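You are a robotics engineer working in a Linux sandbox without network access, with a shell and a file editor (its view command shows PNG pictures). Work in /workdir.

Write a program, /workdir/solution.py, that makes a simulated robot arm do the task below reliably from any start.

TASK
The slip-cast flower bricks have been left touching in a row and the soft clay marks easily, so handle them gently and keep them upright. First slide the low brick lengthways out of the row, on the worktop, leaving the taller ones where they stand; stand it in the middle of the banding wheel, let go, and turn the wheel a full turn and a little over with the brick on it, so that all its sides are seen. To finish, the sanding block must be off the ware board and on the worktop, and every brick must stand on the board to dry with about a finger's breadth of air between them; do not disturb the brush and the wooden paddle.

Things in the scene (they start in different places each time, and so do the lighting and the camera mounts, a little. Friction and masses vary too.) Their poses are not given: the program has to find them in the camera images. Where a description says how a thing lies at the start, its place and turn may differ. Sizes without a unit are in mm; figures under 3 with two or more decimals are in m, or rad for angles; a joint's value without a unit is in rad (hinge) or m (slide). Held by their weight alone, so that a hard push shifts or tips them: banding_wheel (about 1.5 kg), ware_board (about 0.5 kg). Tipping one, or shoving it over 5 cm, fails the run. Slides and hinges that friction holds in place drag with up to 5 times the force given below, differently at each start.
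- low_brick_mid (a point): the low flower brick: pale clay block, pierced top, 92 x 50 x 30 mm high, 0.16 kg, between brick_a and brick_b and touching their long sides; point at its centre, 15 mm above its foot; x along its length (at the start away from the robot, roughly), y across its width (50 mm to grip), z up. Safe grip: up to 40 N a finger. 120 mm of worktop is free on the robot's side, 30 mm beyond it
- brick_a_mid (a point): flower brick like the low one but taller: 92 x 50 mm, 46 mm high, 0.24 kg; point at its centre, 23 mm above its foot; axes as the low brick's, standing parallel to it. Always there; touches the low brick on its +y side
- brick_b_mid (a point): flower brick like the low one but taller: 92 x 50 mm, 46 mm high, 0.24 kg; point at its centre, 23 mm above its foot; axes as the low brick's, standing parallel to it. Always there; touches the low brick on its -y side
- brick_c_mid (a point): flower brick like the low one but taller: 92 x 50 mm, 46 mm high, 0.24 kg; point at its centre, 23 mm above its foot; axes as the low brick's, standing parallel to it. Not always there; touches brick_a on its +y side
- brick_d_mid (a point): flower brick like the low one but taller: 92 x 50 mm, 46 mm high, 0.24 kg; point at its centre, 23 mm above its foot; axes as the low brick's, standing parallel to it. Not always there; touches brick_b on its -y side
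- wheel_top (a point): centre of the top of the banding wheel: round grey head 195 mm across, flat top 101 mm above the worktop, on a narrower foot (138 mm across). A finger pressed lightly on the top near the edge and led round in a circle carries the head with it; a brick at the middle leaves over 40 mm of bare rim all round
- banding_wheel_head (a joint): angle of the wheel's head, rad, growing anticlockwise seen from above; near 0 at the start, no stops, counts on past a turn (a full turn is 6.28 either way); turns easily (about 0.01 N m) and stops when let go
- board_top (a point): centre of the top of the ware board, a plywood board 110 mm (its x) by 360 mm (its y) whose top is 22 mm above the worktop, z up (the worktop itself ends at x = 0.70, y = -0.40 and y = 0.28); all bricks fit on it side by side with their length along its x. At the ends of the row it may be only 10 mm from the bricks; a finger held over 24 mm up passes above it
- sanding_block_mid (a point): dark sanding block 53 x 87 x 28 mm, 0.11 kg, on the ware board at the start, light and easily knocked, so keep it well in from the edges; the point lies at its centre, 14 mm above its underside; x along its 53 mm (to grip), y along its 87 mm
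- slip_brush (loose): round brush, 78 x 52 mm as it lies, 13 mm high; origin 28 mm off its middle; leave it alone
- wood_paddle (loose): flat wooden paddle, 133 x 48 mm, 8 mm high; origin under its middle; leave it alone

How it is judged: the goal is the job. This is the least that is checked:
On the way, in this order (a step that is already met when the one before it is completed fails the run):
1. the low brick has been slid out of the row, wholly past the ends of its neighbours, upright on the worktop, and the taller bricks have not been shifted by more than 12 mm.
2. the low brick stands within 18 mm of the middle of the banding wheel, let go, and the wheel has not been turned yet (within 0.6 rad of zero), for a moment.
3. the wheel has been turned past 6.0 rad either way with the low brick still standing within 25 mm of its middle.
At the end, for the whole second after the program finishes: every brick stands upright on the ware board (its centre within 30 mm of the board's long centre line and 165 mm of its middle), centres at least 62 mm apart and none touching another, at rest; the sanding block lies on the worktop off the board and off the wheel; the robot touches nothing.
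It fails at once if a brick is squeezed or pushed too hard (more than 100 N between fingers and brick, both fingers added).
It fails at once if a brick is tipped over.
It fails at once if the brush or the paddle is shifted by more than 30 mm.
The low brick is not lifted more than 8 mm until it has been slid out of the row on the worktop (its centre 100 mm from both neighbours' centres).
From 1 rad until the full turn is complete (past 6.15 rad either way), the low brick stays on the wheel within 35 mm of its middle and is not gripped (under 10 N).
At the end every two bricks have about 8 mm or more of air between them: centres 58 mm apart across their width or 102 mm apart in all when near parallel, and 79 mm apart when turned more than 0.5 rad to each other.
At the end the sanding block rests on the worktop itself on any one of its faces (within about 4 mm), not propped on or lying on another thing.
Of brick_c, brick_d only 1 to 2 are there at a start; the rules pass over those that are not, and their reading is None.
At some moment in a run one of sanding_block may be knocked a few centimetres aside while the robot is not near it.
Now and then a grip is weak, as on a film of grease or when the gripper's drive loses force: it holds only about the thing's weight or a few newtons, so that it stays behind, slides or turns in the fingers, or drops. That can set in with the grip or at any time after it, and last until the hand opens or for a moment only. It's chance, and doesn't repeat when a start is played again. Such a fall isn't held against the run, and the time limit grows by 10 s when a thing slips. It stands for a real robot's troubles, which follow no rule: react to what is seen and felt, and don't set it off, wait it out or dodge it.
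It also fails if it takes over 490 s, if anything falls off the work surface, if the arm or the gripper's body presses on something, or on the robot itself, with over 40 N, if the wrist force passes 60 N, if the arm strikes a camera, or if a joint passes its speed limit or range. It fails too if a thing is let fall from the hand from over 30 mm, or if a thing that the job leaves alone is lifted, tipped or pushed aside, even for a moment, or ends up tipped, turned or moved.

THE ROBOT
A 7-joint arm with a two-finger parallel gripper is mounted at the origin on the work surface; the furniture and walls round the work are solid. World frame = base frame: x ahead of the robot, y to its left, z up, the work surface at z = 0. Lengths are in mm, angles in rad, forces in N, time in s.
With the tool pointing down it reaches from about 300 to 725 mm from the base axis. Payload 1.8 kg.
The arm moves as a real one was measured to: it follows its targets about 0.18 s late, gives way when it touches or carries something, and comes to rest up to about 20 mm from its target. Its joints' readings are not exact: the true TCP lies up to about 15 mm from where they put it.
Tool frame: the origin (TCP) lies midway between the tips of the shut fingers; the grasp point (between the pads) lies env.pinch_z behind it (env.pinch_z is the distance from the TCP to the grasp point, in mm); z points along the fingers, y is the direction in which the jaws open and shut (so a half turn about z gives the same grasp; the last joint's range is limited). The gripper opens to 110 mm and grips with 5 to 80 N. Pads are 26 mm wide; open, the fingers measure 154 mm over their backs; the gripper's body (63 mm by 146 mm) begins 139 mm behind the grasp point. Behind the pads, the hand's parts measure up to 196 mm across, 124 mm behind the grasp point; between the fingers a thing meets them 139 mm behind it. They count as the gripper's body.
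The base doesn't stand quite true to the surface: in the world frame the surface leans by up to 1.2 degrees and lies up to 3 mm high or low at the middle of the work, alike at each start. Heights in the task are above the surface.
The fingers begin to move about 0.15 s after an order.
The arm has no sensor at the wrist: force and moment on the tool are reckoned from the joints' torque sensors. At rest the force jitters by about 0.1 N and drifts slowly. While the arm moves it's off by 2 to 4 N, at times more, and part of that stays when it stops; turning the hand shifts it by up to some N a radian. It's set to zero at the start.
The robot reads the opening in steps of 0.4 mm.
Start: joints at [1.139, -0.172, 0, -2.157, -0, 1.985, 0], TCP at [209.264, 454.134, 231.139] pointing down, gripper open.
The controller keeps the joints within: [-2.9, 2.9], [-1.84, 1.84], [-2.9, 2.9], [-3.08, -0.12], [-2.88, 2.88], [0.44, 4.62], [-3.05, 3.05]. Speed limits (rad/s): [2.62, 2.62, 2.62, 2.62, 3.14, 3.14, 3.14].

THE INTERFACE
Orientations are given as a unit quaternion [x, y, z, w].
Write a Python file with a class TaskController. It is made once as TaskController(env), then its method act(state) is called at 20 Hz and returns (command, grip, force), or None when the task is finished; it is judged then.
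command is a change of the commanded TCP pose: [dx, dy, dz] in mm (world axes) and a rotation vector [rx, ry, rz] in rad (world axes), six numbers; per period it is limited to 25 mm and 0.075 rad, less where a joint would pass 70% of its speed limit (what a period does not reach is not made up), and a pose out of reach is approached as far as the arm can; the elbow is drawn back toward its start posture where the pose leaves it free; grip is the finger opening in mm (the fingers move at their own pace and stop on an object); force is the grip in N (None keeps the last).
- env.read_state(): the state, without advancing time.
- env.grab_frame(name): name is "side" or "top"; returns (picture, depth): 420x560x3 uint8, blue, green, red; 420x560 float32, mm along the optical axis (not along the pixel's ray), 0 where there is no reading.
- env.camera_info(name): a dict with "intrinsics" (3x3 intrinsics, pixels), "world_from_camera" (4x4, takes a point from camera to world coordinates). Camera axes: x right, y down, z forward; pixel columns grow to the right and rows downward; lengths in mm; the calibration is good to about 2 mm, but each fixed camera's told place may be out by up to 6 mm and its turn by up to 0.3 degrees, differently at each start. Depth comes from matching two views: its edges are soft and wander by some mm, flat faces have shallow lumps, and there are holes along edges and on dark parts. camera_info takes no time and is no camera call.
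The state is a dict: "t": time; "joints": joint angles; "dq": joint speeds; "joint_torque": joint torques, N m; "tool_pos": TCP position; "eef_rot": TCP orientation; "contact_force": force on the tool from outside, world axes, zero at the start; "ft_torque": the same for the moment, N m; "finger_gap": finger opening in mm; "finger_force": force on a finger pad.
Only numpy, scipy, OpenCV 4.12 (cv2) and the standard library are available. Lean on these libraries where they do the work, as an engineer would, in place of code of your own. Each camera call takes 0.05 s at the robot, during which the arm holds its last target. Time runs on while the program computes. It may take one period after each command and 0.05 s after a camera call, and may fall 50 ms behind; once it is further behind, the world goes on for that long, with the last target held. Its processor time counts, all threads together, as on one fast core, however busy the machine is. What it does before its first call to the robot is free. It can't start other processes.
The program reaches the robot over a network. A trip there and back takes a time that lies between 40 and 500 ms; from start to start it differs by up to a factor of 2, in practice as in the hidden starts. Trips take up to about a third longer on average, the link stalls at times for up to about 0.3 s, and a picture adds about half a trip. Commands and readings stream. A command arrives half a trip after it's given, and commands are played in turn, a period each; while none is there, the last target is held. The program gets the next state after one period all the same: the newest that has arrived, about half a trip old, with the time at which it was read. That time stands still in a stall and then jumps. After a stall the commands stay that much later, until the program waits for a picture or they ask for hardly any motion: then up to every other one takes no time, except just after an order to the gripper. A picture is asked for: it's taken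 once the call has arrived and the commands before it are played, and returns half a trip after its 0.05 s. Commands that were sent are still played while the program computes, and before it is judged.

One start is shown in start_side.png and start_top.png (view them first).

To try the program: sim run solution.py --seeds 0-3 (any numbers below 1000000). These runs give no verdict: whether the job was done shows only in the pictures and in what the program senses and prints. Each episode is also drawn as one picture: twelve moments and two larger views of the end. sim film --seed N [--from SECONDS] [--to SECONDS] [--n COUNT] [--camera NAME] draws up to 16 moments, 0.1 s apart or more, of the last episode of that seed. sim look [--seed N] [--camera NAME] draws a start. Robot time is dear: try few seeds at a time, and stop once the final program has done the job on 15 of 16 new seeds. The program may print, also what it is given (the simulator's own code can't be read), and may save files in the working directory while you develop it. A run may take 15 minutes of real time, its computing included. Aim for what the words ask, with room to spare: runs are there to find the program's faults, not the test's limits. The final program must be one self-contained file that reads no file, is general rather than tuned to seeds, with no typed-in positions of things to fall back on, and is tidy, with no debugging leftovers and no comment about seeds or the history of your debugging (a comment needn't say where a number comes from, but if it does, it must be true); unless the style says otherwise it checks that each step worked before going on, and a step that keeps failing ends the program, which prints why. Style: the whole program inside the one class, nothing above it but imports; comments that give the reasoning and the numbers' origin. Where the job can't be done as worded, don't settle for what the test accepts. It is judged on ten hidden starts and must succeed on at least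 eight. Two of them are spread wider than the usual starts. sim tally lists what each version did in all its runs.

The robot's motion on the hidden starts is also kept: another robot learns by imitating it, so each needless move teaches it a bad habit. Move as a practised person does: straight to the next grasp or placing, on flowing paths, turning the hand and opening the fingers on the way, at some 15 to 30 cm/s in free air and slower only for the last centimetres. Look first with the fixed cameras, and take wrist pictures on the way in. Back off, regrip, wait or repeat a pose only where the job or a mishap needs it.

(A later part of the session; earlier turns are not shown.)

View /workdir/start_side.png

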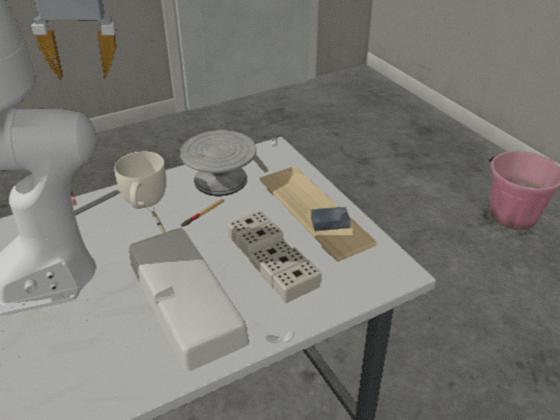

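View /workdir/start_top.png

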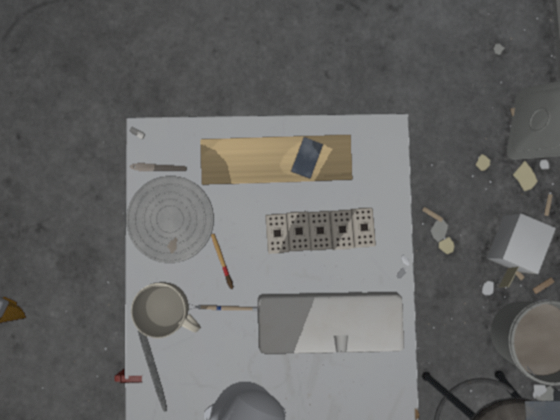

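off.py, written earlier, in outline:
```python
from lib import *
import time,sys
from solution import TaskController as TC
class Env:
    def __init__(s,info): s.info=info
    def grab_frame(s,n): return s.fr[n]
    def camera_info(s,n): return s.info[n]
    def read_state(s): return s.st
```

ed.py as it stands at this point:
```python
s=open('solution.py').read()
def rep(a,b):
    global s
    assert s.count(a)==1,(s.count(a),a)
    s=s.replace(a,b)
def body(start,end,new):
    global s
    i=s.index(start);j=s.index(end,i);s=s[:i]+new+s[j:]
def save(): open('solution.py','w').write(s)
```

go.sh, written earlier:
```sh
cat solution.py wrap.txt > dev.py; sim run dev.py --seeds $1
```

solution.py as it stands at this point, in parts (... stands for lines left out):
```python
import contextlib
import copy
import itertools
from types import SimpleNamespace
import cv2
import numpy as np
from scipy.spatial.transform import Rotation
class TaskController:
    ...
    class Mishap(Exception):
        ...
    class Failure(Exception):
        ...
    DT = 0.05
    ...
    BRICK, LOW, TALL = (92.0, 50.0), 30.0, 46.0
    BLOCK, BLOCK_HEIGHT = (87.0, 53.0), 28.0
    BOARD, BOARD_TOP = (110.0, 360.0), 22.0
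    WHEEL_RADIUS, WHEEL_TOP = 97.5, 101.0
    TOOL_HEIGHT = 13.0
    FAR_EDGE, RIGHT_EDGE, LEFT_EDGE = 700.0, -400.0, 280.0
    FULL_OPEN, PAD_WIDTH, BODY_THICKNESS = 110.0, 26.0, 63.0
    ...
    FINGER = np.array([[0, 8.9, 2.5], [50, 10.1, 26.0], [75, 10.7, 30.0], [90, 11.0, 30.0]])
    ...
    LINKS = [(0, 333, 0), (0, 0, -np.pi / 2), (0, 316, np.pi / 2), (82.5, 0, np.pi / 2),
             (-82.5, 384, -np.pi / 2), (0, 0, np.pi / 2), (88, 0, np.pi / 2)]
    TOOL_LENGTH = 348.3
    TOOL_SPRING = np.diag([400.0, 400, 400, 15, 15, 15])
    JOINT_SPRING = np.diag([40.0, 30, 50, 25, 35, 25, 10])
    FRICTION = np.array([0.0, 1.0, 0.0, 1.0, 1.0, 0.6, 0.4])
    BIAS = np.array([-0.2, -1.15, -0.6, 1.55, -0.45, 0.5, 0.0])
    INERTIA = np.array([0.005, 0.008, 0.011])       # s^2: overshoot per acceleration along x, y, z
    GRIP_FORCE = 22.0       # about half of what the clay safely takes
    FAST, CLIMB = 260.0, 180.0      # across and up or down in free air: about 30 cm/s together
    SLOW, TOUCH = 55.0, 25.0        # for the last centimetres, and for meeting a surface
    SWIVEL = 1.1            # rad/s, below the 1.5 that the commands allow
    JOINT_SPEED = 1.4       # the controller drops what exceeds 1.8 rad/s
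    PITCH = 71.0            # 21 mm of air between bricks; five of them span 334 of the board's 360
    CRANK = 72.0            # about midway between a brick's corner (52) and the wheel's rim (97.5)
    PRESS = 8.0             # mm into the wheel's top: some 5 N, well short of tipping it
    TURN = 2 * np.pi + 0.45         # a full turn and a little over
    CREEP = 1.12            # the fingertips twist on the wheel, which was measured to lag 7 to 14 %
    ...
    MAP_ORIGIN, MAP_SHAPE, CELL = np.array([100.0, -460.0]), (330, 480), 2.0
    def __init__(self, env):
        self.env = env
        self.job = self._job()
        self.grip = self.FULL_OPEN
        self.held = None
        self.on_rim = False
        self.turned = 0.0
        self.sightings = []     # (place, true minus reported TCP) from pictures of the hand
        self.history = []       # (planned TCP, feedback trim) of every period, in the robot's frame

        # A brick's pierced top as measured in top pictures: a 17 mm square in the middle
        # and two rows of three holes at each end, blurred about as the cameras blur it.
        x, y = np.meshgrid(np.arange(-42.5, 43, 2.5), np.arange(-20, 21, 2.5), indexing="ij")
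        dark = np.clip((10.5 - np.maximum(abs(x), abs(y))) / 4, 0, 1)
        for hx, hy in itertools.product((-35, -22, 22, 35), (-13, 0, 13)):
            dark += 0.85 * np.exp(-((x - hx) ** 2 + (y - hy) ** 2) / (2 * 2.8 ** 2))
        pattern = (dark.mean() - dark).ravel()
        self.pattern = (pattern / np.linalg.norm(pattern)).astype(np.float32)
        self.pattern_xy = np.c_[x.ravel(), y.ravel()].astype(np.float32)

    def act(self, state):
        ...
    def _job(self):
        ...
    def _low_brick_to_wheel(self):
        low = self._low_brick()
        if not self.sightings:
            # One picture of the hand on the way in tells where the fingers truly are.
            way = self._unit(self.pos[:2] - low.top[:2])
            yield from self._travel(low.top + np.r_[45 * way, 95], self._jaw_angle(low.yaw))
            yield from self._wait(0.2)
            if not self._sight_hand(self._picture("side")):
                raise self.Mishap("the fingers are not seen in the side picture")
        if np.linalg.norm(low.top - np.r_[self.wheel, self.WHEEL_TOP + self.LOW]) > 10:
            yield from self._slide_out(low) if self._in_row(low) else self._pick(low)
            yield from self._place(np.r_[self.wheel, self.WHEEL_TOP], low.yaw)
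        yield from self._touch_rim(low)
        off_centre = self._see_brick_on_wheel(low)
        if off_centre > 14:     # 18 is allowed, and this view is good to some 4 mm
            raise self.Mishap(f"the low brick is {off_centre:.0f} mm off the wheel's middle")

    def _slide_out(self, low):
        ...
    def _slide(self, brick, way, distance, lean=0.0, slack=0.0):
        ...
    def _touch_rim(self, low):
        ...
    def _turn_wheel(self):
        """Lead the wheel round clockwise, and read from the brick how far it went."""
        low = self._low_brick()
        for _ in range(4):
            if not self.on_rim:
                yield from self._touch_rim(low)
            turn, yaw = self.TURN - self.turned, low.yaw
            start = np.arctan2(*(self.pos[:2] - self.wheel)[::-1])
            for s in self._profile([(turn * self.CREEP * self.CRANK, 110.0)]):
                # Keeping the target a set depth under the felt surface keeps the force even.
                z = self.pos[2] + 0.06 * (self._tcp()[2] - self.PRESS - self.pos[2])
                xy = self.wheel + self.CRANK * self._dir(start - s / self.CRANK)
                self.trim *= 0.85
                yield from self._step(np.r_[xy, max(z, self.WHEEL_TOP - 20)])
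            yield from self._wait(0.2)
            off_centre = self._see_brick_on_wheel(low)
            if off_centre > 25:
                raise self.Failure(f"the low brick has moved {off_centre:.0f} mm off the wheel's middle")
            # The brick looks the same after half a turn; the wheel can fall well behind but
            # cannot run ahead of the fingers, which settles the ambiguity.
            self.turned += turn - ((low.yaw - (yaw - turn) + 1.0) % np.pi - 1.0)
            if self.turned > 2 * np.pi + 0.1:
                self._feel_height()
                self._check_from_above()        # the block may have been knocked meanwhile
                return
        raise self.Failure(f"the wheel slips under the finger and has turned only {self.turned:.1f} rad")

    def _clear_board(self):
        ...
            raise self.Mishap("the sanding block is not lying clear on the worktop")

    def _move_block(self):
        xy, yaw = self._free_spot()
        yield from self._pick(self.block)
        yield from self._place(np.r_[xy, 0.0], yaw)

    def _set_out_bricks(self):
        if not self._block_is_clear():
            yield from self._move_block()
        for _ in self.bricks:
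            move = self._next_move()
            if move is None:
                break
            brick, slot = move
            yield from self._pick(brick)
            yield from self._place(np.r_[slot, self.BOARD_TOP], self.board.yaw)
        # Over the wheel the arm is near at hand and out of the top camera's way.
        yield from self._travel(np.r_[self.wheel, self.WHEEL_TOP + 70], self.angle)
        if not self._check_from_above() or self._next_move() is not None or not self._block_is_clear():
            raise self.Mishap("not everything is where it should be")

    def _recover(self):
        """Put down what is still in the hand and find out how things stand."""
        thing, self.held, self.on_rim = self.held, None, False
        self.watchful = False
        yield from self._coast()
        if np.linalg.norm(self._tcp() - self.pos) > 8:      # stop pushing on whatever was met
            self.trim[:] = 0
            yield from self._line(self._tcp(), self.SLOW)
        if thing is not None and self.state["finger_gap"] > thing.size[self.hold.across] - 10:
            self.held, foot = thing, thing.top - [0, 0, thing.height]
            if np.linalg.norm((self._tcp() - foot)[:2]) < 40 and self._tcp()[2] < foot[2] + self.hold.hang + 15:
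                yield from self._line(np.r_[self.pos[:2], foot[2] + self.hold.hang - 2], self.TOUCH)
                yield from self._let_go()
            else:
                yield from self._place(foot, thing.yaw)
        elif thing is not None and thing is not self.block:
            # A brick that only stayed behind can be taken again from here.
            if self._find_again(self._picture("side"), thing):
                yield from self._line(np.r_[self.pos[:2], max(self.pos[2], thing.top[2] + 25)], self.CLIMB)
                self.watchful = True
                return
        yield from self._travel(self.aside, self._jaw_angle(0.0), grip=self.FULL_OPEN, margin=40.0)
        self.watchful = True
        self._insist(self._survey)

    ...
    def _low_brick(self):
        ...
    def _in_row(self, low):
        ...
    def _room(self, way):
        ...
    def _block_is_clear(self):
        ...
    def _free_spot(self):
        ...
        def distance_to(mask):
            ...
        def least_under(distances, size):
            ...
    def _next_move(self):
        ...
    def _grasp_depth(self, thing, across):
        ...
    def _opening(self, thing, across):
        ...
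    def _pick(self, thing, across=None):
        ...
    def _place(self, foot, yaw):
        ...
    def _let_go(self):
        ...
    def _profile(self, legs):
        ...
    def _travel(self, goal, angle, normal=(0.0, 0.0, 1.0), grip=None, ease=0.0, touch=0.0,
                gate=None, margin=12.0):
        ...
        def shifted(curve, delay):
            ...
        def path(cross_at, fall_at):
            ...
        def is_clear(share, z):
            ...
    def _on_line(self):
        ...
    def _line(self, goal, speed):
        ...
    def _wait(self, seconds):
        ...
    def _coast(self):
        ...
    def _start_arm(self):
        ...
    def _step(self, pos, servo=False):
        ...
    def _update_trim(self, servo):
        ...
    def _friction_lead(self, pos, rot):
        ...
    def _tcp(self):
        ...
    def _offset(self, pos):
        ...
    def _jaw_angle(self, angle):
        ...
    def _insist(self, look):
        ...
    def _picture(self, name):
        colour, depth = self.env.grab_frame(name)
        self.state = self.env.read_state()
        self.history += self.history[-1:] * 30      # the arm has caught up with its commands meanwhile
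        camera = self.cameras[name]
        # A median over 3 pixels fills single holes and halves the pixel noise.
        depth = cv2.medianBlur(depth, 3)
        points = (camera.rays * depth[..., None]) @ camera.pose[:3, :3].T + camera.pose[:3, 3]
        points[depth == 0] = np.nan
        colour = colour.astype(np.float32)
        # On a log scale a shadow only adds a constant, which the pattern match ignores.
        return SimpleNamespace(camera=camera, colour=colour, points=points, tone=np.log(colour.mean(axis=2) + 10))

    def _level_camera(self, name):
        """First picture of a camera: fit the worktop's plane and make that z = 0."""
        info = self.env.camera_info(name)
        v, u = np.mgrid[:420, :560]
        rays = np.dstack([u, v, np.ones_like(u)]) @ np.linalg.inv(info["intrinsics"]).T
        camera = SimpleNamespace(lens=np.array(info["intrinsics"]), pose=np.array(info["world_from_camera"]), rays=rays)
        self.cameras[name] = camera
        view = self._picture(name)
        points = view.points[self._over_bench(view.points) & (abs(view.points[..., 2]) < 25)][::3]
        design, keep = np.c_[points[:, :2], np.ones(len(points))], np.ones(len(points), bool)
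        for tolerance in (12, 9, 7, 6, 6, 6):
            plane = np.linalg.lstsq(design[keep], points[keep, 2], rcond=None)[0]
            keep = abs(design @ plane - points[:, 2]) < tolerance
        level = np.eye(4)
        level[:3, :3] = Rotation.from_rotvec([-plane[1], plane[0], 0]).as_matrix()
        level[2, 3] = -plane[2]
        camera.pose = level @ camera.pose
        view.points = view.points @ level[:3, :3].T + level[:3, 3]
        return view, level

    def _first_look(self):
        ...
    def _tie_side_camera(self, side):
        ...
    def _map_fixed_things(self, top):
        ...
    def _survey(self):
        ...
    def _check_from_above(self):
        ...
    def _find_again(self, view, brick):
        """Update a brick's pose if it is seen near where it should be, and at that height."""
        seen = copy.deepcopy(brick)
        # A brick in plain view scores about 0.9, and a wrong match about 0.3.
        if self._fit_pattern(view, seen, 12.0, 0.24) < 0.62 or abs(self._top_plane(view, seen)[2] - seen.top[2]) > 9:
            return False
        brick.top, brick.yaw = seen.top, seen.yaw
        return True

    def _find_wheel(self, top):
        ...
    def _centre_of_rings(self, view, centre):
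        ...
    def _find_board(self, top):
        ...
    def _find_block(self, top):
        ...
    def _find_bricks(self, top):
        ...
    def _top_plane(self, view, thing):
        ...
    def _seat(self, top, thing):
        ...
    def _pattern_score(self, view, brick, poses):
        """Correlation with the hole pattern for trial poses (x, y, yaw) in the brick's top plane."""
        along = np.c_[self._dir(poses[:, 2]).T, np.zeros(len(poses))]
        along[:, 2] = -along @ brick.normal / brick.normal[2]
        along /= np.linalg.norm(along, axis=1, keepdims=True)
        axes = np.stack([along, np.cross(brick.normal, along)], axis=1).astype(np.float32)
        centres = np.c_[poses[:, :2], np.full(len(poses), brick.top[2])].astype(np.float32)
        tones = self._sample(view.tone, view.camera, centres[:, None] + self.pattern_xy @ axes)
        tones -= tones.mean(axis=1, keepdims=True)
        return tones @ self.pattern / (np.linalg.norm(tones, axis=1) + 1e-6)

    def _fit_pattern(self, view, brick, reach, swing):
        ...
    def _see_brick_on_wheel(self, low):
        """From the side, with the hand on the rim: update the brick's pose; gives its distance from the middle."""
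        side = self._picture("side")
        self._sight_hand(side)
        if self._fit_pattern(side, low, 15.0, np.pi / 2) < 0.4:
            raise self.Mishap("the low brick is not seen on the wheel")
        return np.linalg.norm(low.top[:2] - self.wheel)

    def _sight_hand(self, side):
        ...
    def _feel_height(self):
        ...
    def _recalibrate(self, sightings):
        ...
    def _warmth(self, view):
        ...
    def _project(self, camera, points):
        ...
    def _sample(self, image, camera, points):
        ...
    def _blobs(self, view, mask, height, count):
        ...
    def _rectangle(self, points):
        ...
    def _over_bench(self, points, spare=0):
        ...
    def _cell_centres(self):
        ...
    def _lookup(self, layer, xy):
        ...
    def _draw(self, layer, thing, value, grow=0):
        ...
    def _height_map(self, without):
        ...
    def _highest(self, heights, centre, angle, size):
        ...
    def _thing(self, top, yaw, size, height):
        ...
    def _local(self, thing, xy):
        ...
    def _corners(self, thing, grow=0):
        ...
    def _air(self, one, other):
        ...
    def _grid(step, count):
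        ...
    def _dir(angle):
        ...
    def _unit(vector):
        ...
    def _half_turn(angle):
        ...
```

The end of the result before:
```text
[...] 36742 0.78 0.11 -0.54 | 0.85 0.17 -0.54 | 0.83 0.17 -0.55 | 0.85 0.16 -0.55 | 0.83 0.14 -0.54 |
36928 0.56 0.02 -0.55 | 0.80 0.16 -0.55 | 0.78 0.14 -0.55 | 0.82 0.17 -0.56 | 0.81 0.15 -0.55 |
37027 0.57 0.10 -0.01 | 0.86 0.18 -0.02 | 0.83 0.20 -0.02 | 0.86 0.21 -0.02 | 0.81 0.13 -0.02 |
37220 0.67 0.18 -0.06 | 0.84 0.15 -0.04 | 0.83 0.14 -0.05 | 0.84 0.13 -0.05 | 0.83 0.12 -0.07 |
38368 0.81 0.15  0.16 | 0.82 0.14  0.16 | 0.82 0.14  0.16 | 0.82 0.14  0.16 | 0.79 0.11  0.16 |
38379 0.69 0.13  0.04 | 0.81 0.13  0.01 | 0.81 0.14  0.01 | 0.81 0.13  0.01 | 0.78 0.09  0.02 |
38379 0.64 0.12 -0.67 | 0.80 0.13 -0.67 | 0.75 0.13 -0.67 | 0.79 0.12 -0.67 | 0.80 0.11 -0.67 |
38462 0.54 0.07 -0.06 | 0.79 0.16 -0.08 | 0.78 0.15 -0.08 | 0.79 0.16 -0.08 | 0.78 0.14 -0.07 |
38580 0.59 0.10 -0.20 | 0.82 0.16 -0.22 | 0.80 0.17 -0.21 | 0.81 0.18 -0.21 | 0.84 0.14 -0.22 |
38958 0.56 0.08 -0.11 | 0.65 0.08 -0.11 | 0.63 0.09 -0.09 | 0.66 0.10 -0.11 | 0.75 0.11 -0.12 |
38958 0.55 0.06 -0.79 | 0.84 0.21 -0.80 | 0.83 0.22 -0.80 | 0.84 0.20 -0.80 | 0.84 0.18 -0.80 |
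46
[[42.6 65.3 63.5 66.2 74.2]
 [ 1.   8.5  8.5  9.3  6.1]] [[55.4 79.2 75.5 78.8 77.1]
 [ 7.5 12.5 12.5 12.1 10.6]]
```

```bash
cd /workdir; cat > t5.py <<'E'
from off import *
import itertools
x, y = np.meshgrid(np.arange(-42.5, 43, 2.5), np.arange(-20, 21, 2.5), indexing="ij")
def pat(w):
    dark = w*np.clip((10.5 - np.maximum(abs(x), abs(y))) / 4, 0, 1)
    for hx, hy in itertools.product((-35, -22, 22, 35), (-13, 0, 13)): dark += np.exp(-((x - hx) ** 2 + (y - hy) ** 2) / (2 * 2.8 ** 2))
    p=(dark.mean()-dark).ravel();return (p/np.linalg.norm(p)).astype('f4')
V=[(9,9,1.2),(9,9,.5),(9,.35,.6),(9,.25,.6),(9,.25,.4),(9,.35,.35)]
out={'w':[],'t':[],'s':[]}
for f in sorted(glob.glob('data/r_3*.pkl')):
  d=pickle.load(open(f,'rb'));P=d['pics'];e,c=mk({p[0]:p[1] for p in P[:2]},d['info'],P[0][2])
  J=[('t',P[0],c.bricks[0].top,c.bricks[0].yaw),('s',P[1],c.bricks[2].top,c.bricks[2].yaw)]+[('w',p,np.r_[c.wheel,131],0) for p in P[2:] if p[0]=='side' and p[2]['finger_gap']<5 and 85<p[2]['tool_pos'][2]<115]
  for key,p,top,yaw in J:
      e.fr={p[0]:p[1]};v=c._picture(p[0]);row=[];t=v.tone
      for k,cl,w in V:
        v.tone=-np.minimum(cv2.morphologyEx(t,cv2.MORPH_BLACKHAT,np.ones((k,k))),cl);c.pattern=pat(w)
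        b=c._thing(top,yaw,c.BRICK,30);s=c._fit_pattern(v,b,12,np.pi/2)
        b2=c._thing(top,b.yaw+np.pi/2,c.BRICK,30);s2=c._fit_pattern(v,b2,12,np.pi/2-.45);row.append((s,s2,s-s2))
      out[key].append(row)
for k,o in out.items():
  o=np.array(o)*100;print(k,'min true',o[...,0].min(0),'median',np.median(o[...,0],0),'max wrong',o[...,1].max(0),'min margin',o[...,2].min(0))
E
python3 t5.py
```

```text
w min true [65.7 41.4 45.4 46.3 42.8 39. ] median [84.2 56.6 76.5 72.7 68.4 67.6] max wrong [72.3 42.1 48.4 46.4 41.2 39.6] min margin [ 8.3 12.9 21.  23.3 18.  19.4]
t min true [91.8 70.1 81.9 78.4 73.1 73.1] median [96.7 80.2 91.9 90.5 84.7 82.8] max wrong [68.5 41.4 44.  42.9 36.6 34.1] min margin [27.2 31.9 42.4 39.8 40.3 42.2]
s min true [89.9 64.1 87.3 84.9 79.3 78.4] median [93.3 70.8 88.9 86.9 81.  79.6] max wrong [69.8 38.3 42.1 40.2 34.6 30.7] min margin [21.  29.7 46.6 46.8 47.2 49.2]
```

```bash
cd /workdir; python3 - <<'E'
from ed import *
rep("dark = np.clip((10.5 - np.maximum(abs(x), abs(y))) / 4, 0, 1)","dark = 0.6 * np.clip((10.5 - np.maximum(abs(x), abs(y))) / 4, 0, 1)")
rep("dark += 0.85 * np.exp","dark += np.exp")
rep("blurred about as the cameras blur it.\n","blurred about as the cameras blur it.\n        # The square counts for less than the holes, as it says nothing of the brick's turn.\n")
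rep("pattern = (dark.mean() - dark).ravel()","pattern = (dark - dark.mean()).ravel()")
body("        # On a log scale a shadow","    def _level_camera",'''        # On a log scale a shadow is only a step, which the black-hat drops while keeping small
        # dark spots; the cap keeps the darkest of those from outweighing the rest.
        tone = np.log(colour.mean(axis=2) + 10)
        holes = np.minimum(cv2.morphologyEx(tone, cv2.MORPH_BLACKHAT, np.ones((9, 9))), 0.35)
        return SimpleNamespace(camera=camera, colour=colour, points=points, tone=tone, holes=holes)

''')
rep("tones = self._sample(view.tone, view.camera, centres","tones = self._sample(view.holes, view.camera, centres")
rep("scores about 0.9, and a wrong match about 0.3.","scores 0.8 to 0.9, and a wrong match under 0.5.")
body("    def _set_out_bricks","    def _recover",'''    def _set_out_bricks(self):
        """Set all bricks on the board, look the result over, and put right what is amiss."""
        for _ in range(3):
            if not self._block_is_clear():
                yield from self._move_block()
            for _ in self.bricks:
                move = self._next_move()
                if move is None:
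                    break
                brick, slot = move
                yield from self._pick(brick)
                yield from self._place(np.r_[slot, self.BOARD_TOP], self.board.yaw)
            # Over the wheel the arm is near at hand and out of the top camera's way.
            yield from self._travel(np.r_[self.wheel, self.WHEEL_TOP + 70], self.angle)
            if not self._check_from_above():
                raise self.Mishap("not everything is seen where it was put")
            if self._next_move() is None and self._block_is_clear():
                return
        raise self.Failure("the bricks or the sanding block keep ending up out of place")

''')
save()
E
cat > t6.py <<'E'
from off import *
ims=[]
for f in sorted(glob.glob('data/r_3*.pkl')):
  d=pickle.load(open(f,'rb'));P=d['pics'];e,c=mk({p[0]:p[1] for p in P[:2]},d['info'],P[0][2]);o=[]
  for p in P[2:]:
    if p[0]=='side' and (85<p[2]['tool_pos'][2]<135):
      e.fr={'side':p[1]};v=c._picture('side');b=c._thing(np.r_[c.wheel,131],0,c.BRICK,30);s=c._fit_pattern(v,b,15,np.pi/2);o.append('%.2f/%.2f'%(s,b.yaw))
      if s<.62 and p[2]['finger_gap']<5:
        u=c._project(v.camera,b.top).astype(int);ims.append(cv2.resize(np.vstack([p[1][0][u[1]-25:u[1]+25,u[0]-35:u[0]+35],np.dstack([v.holes*700]*3).astype('u1')[u[1]-25:u[1]+25,u[0]-35:u[0]+35]]),None,fx=4,fy=4))
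    if p[0]=='top':
      e.fr={'top':p[1]};v=c._picture('top');B=c._find_bricks(v);o.append('T%d:%.2f'%(len(B),min([c._pattern_score(v,b,np.r_[b.top[:2],b.yaw][None])[0] for b in B]+[1])))
  print(f[7:12],len(c.bricks),*o)
cv2.imwrite('m.png',np.hstack(ims[:7]))
E
python3 t6.py
```

View /workdir/m.png

```text
35021 5 0.29/1.46 0.81/-0.23 0.79/-0.90 T4:0.89 T5:0.66 T5:0.87
35233 4 0.36/1.10 0.54/-0.12 0.56/-0.96 T3:0.92 T4:0.74 T4:0.93
35732 5 0.26/-0.12 0.74/-0.27 0.82/-0.74 T4:0.91 T5:0.90 T5:0.93
35869 5
35930 5 0.39/1.28 0.83/-0.07 0.78/-0.75 0.73/1.41 0.64/-0.35 0.81/1.17
35966 5 0.30/0.66 0.79/-0.12 0.71/-0.45 T4:0.94 T3:0.81 T5:0.93
36014 4 0.20/-0.46 0.69/-0.16 0.75/-0.86 T3:0.94 T4:0.84 T4:0.93
36111 4 0.26/-1.47 0.71/0.12 0.67/-0.40 T4:0.88 T4:0.90 T4:0.90 T4:0.90 T4:0.93
36358 5 0.26/1.49 0.79/-0.02 0.77/-0.60 T4:0.92 T5:0.87 T5:0.92
36420 4 0.24/-1.25 0.77/-0.09 0.73/-0.78 T3:0.92 T4:0.89 T4:0.92
36742 4 0.33/1.33 0.83/-0.12 0.78/-0.55 T3:0.93 T4:0.92 T4:0.94
36928 5 0.35/1.10 0.76/0.06 0.69/-0.55 T5:0.63 T5:0.89 T5:0.84 T5:0.93 T5:0.92
36950 4 0.32/1.38 0.80/-0.07 0.82/-0.97 T3:0.93 T4:0.65 0.80/-0.97 T4:0.93
37027 4 0.28/1.45 0.82/-0.02 0.77/-0.72 T3:0.92 T4:0.86 T4:0.92
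37220 4 0.25/-1.32 0.78/0.07 0.76/-0.05 T4:0.88 T4:0.87 T4:0.90
38354 4 0.31/-0.14 0.82/0.03 0.80/-0.51 T3:0.91 T4:0.91 T4:0.92
38368 4 0.25/1.23 0.28/0.45 T4:0.92 0.27/0.06 T4:0.92 0.25/-0.21 T4:0.92 0.79/-0.06 0.81/0.16 0.77/-0.67 T3:0.92 T4:0.84 T4:0.92 T4:0.90
38379 5 0.26/0.65 0.72/0.02 0.65/-0.67 T5:0.80 T3:0.90 T5:0.92
38462 5 0.32/0.37 0.75/-0.08 0.81/-0.59 T4:0.91 T5:0.89 T5:0.93
38492 5 0.30/-0.14 0.68/-0.09 0.72/-0.42 T4:0.92 T5:0.87 0.83/-0.42 T5:0.93
38580 4 0.33/1.28 0.75/-0.21 0.73/-0.87 T3:0.92 T4:0.89 0.80/-0.89 T4:0.94
38958 5 0.30/-0.07 0.45/-0.10 0.74/-0.80 T4:0.91 T5:0.89 T5:0.91 T5:0.91 T5:0.91
```

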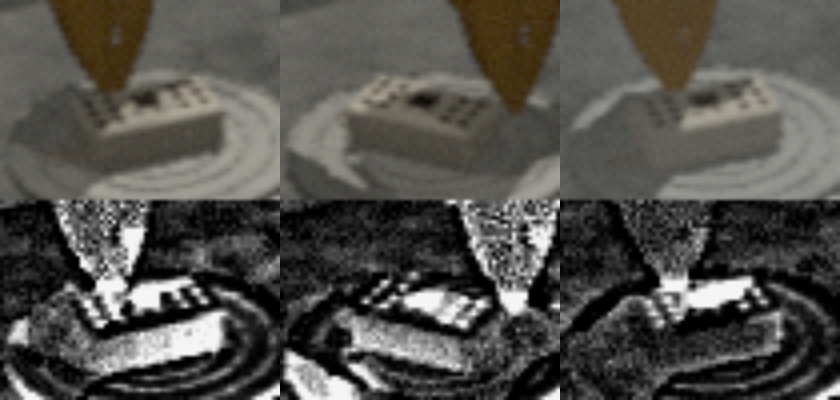

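```bash
cd /workdir; python3 - <<'E'
from ed import *
rep('''        tone = np.log(colour.mean(axis=2) + 10)
        holes = np.minimum(cv2.morphologyEx(tone, cv2.MORPH_BLACKHAT, np.ones((9, 9))), 0.35)
''','''        tone = np.log(colour.mean(axis=2) + 10)
        spot = np.ones((9, 9) if name == "top" else (5, 7))     # just covers a brick's square hole
        holes = np.minimum(cv2.morphologyEx(tone, cv2.MORPH_BLACKHAT, spot), 0.35)
''')
body("        if np.linalg.norm(low.top - np.r_[self.wheel, self.WHEEL_TOP + self.LOW]) > 10:","        yield from self._touch_rim(low)\n        off_centre",'''        if np.linalg.norm(low.top - np.r_[self.wheel, self.WHEEL_TOP + self.LOW]) < 10:
            return      # after a mishap it has been seen standing there already
        yield from self._slide_out(low) if self._in_row(low) else self._pick(low)
        yield from self._place(np.r_[self.wheel, self.WHEEL_TOP], low.yaw)
''')
rep("15.0, np.pi / 2) < 0.4:","15.0, np.pi / 2) < 0.42:     # shadows on it lower the score")
save()
E
python3 t6.py 2>&1 | sed 's/T[0-9]:[0-9.]*//g'
```

```text
35021 5 0.24/1.51 0.82/-0.23 0.81/-0.90   
35233 4 0.34/1.12 0.62/-0.12 0.74/-0.95   
35732 5 0.26/0.54 0.77/-0.27 0.84/-0.75   
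35869 5
35930 5 0.35/1.28 0.84/-0.07 0.80/-0.75 0.79/1.41 0.66/-0.36 0.84/1.17
35966 5 0.31/0.69 0.80/-0.12 0.71/-0.46   
36014 4 0.17/-0.54 0.74/-0.16 0.81/-0.86   
36111 4 0.26/1.45 0.75/0.12 0.76/-0.39     
36358 5 0.27/-1.55 0.82/-0.02 0.80/-0.60   
36420 4 0.25/-1.25 0.79/-0.09 0.78/-0.78   
36742 4 0.32/0.79 0.86/-0.12 0.84/-0.55   
36928 5 0.32/1.11 0.82/0.06 0.82/-0.54     
36950 4 0.32/1.31 0.82/-0.07 0.84/-0.97   0.85/-0.97 
37027 4 0.27/1.46 0.83/-0.03 0.83/-0.72   
37220 4 0.26/-1.34 0.82/0.07 0.79/-0.06   
38354 4 0.30/-0.17 0.85/0.03 0.82/-0.51   
38368 4 0.25/0.73 0.24/0.39  0.26/0.06  0.27/-1.45  0.80/-0.06 0.80/0.16 0.82/-0.67    
38379 5 0.27/0.64 0.74/0.01 0.68/-0.68   
38462 5 0.31/0.39 0.77/-0.08 0.83/-0.59   
38492 5 0.39/1.05 0.77/-0.09 0.79/-0.40   0.83/-0.42 
38580 4 0.31/1.26 0.75/-0.21 0.80/-0.88   0.83/-0.89 
38958 5 0.26/1.37 0.62/-0.11 0.79/-0.80
```

```bash
cd /workdir; python3 - <<'E'
from ed import *
rep("15.0, np.pi / 2) < 0.42:     # shadows on it lower the score","15.0, np.pi / 2) < 0.48:     # half in shadow it still scores 0.6")
save()
from off import *
o=[]
for f in sorted(glob.glob('data/r_3*.pkl')):
  d=pickle.load(open(f,'rb'));P=d['pics'];e,c=mk({p[0]:p[1] for p in P[:2]},d['info'],P[0][2]);v=c._picture('side')
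  o.append(min(c._pattern_score(v,b,np.r_[b.top[:2],b.yaw][None])[0] for b in c.bricks[1:]))
print(np.array(o)*100)
E
sim run solution.py --seeds 200-207
```

```text
[89.1 91.  90.6 86.4 90.7 88.6 91.7 87.8 87.9 90.5 91.5 85.9 92.  90.  89.7 90.5 90.6 89.  89.6 90.7 90.3 87.7]
seed 200: ran (71.95 s, 0.84 s of it while the program computed)
  peaks (forces smoothed over 0.04 s; joint_speed as a share of its limit): {'wrist_N': 6.93, 'joint_speed': 0.43}
  printed:
    38 s: the thing has slipped out of the fingers
    Done at 70 s: wheel turned 6.96 rad, 4 bricks on the board
seed 201: ran (72.28 s, 0.91 s of it while the program computed)
  peaks (forces smoothed over 0.04 s; joint_speed as a share of its limit): {'wrist_N': 7.27, 'joint_speed': 0.43}
  printed:
    Done at 71 s: wheel turned 7.02 rad, 5 bricks on the board
seed 202: ran (61.53 s, 0.89 s of it while the program computed)
  peaks (forces smoothed over 0.04 s; joint_speed as a share of its limit): {'wrist_N': 6.01, 'joint_speed': 0.46}
  printed:
    Done at 60 s: wheel turned 6.96 rad, 4 bricks on the board
seed 203: ran (72.45 s, 0.99 s of it while the program computed)
  peaks (forces smoothed over 0.04 s; joint_speed as a share of its limit): {'wrist_N': 6.88, 'joint_speed': 0.46}
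  printed:
    59 s: the thing has slipped out of the fingers
    Done at 71 s: wheel turned 6.98 rad, 4 bricks on the board
seed 204: ran (75.93 s, 0.9 s of it while the program computed)
  peaks (forces smoothed over 0.04 s; joint_speed as a share of its limit): {'wrist_N': 6.58, 'joint_speed': 0.45}
  printed:
    Done at 74 s: wheel turned 6.86 rad, 5 bricks on the board
seed 205: ran (79.38 s, 1.18 s of it while the program computed)
  peaks (forces smoothed over 0.04 s; joint_speed as a share of its limit): {'wrist_N': 7.51, 'joint_speed': 0.36}
  printed:
    Done at 78 s: wheel turned 6.99 rad, 4 bricks on the board
seed 206: ran (131.66 s, 2.59 s of it while the program computed)
  peaks (forces smoothed over 0.04 s; joint_speed as a share of its limit): {'wrist_N': 22.36, 'joint_speed': 0.45}
  printed:
    38 s: the thing has slipped out of the fingers
    70 s: the hand has run into something
    79 s: the hand has run into something
    88 s: the hand has run into something
    98 s: a finger came down on something
    107 s: the hand has run into something
    117 s: a finger came down on something
    126 s: a finger came down on something
    Stopped at 130 s: the step failed 8 times, at last because a finger came down on something
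seed 207: ran (67.0 s, 0.93 s of it while the program computed)
  peaks (forces smoothed over 0.04 s; joint_speed as a share of its limit): {'wrist_N': 6.34, 'joint_speed': 0.42}
  printed:
    Done at 65 s: wheel turned 6.92 rad, 4 bricks on the board
seed 200 drawn, picture: /workdir/pics/film_44_200.png
seed 201 drawn, picture: /workdir/pics/film_44_201.png
seed 202 drawn, picture: /workdir/pics/film_44_202.png
seed 203 drawn, picture: /workdir/pics/film_44_203.png
seed 204 drawn, picture: /workdir/pics/film_44_204.png
seed 205 drawn, picture: /workdir/pics/film_44_205.png
seed 206 drawn, picture: /workdir/pics/film_44_206.png
seed 207 drawn, picture: /workdir/pics/film_44_207.png
8 run
```

View /workdir/pics/film_44_206.png

```bash
cd /workdir; sim film --seed 206 --from 35 --to 72 --n 16
```

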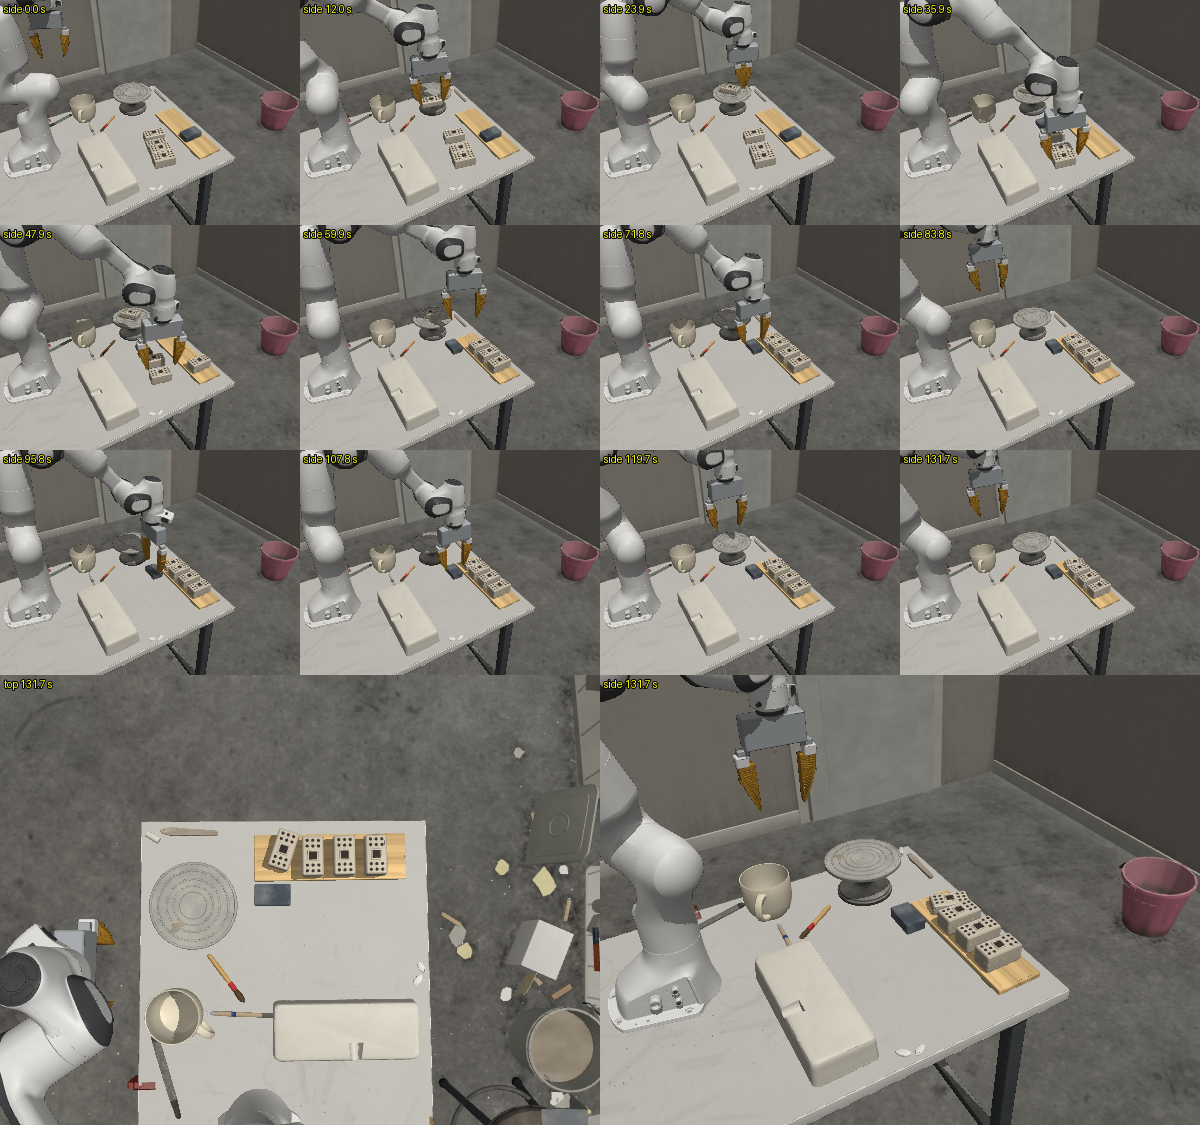

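```text
picture: /workdir/pics/part_1_206.png
```

View /workdir/pics/part_1_206.png

```bash
cd /workdir; sim film --seed 206 --from 62 --to 71 --n 16; sh go.sh 206
```

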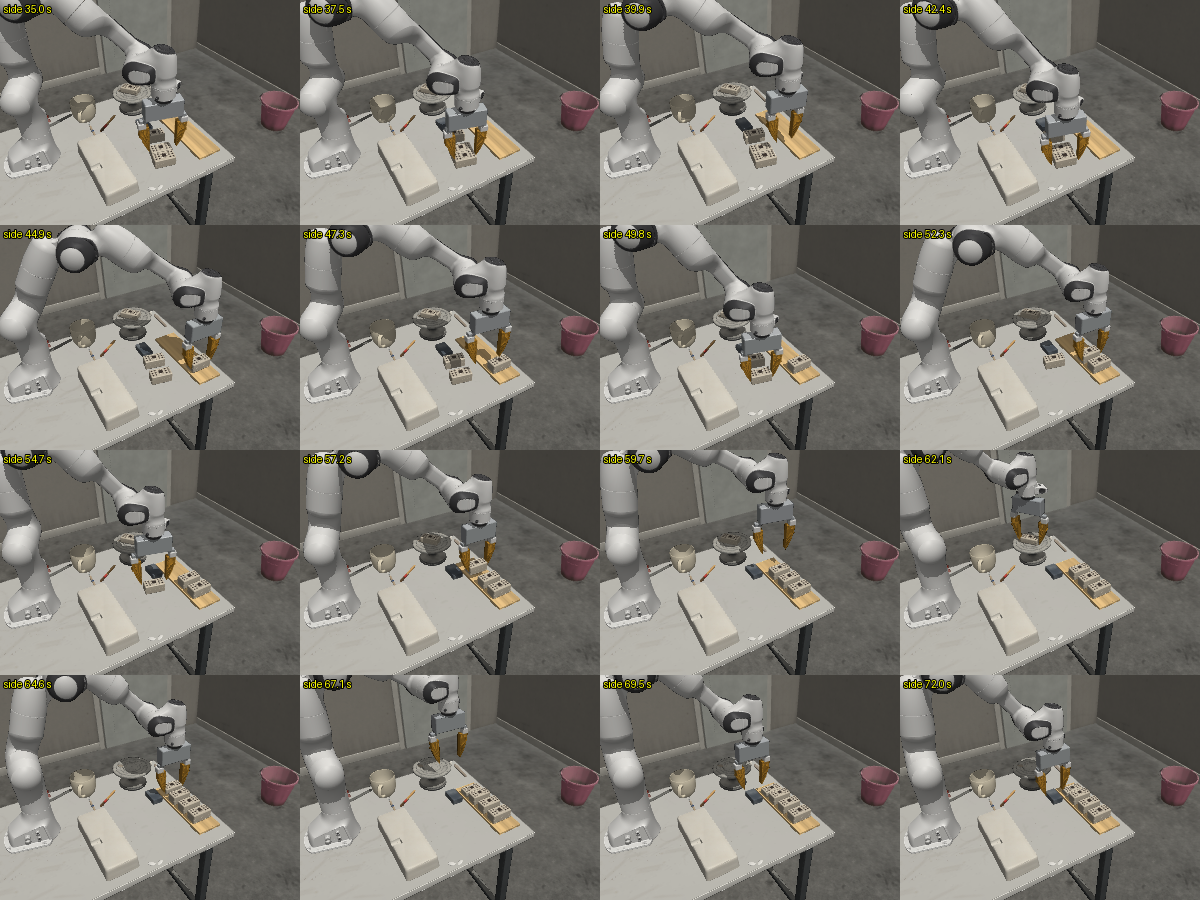

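```text
picture: /workdir/pics/part_2_206.png
seed 206: ran (102.48 s, 1.99 s of it while the program computed)
  peaks (forces smoothed over 0.04 s; joint_speed as a share of its limit): {'wrist_N': 26.88, 'joint_speed': 0.45}
  printed:
    64 s: the hand has run into something
    79 s: not everything is seen where it was put
    Done at 101 s: wheel turned 6.93 rad, 4 bricks on the board
    data/r_37044.pkl pitch [64.7 69.7 74.1] along [-0.3 -4.  -2.3 16.4] z [68. 68. 68. 52.] yaw [  0.7  -0.6  -0.6 -14.2] block [468.9 -44.5  28. ]
seed 206 drawn, picture: /workdir/pics/film_45_206.png
1 run
```

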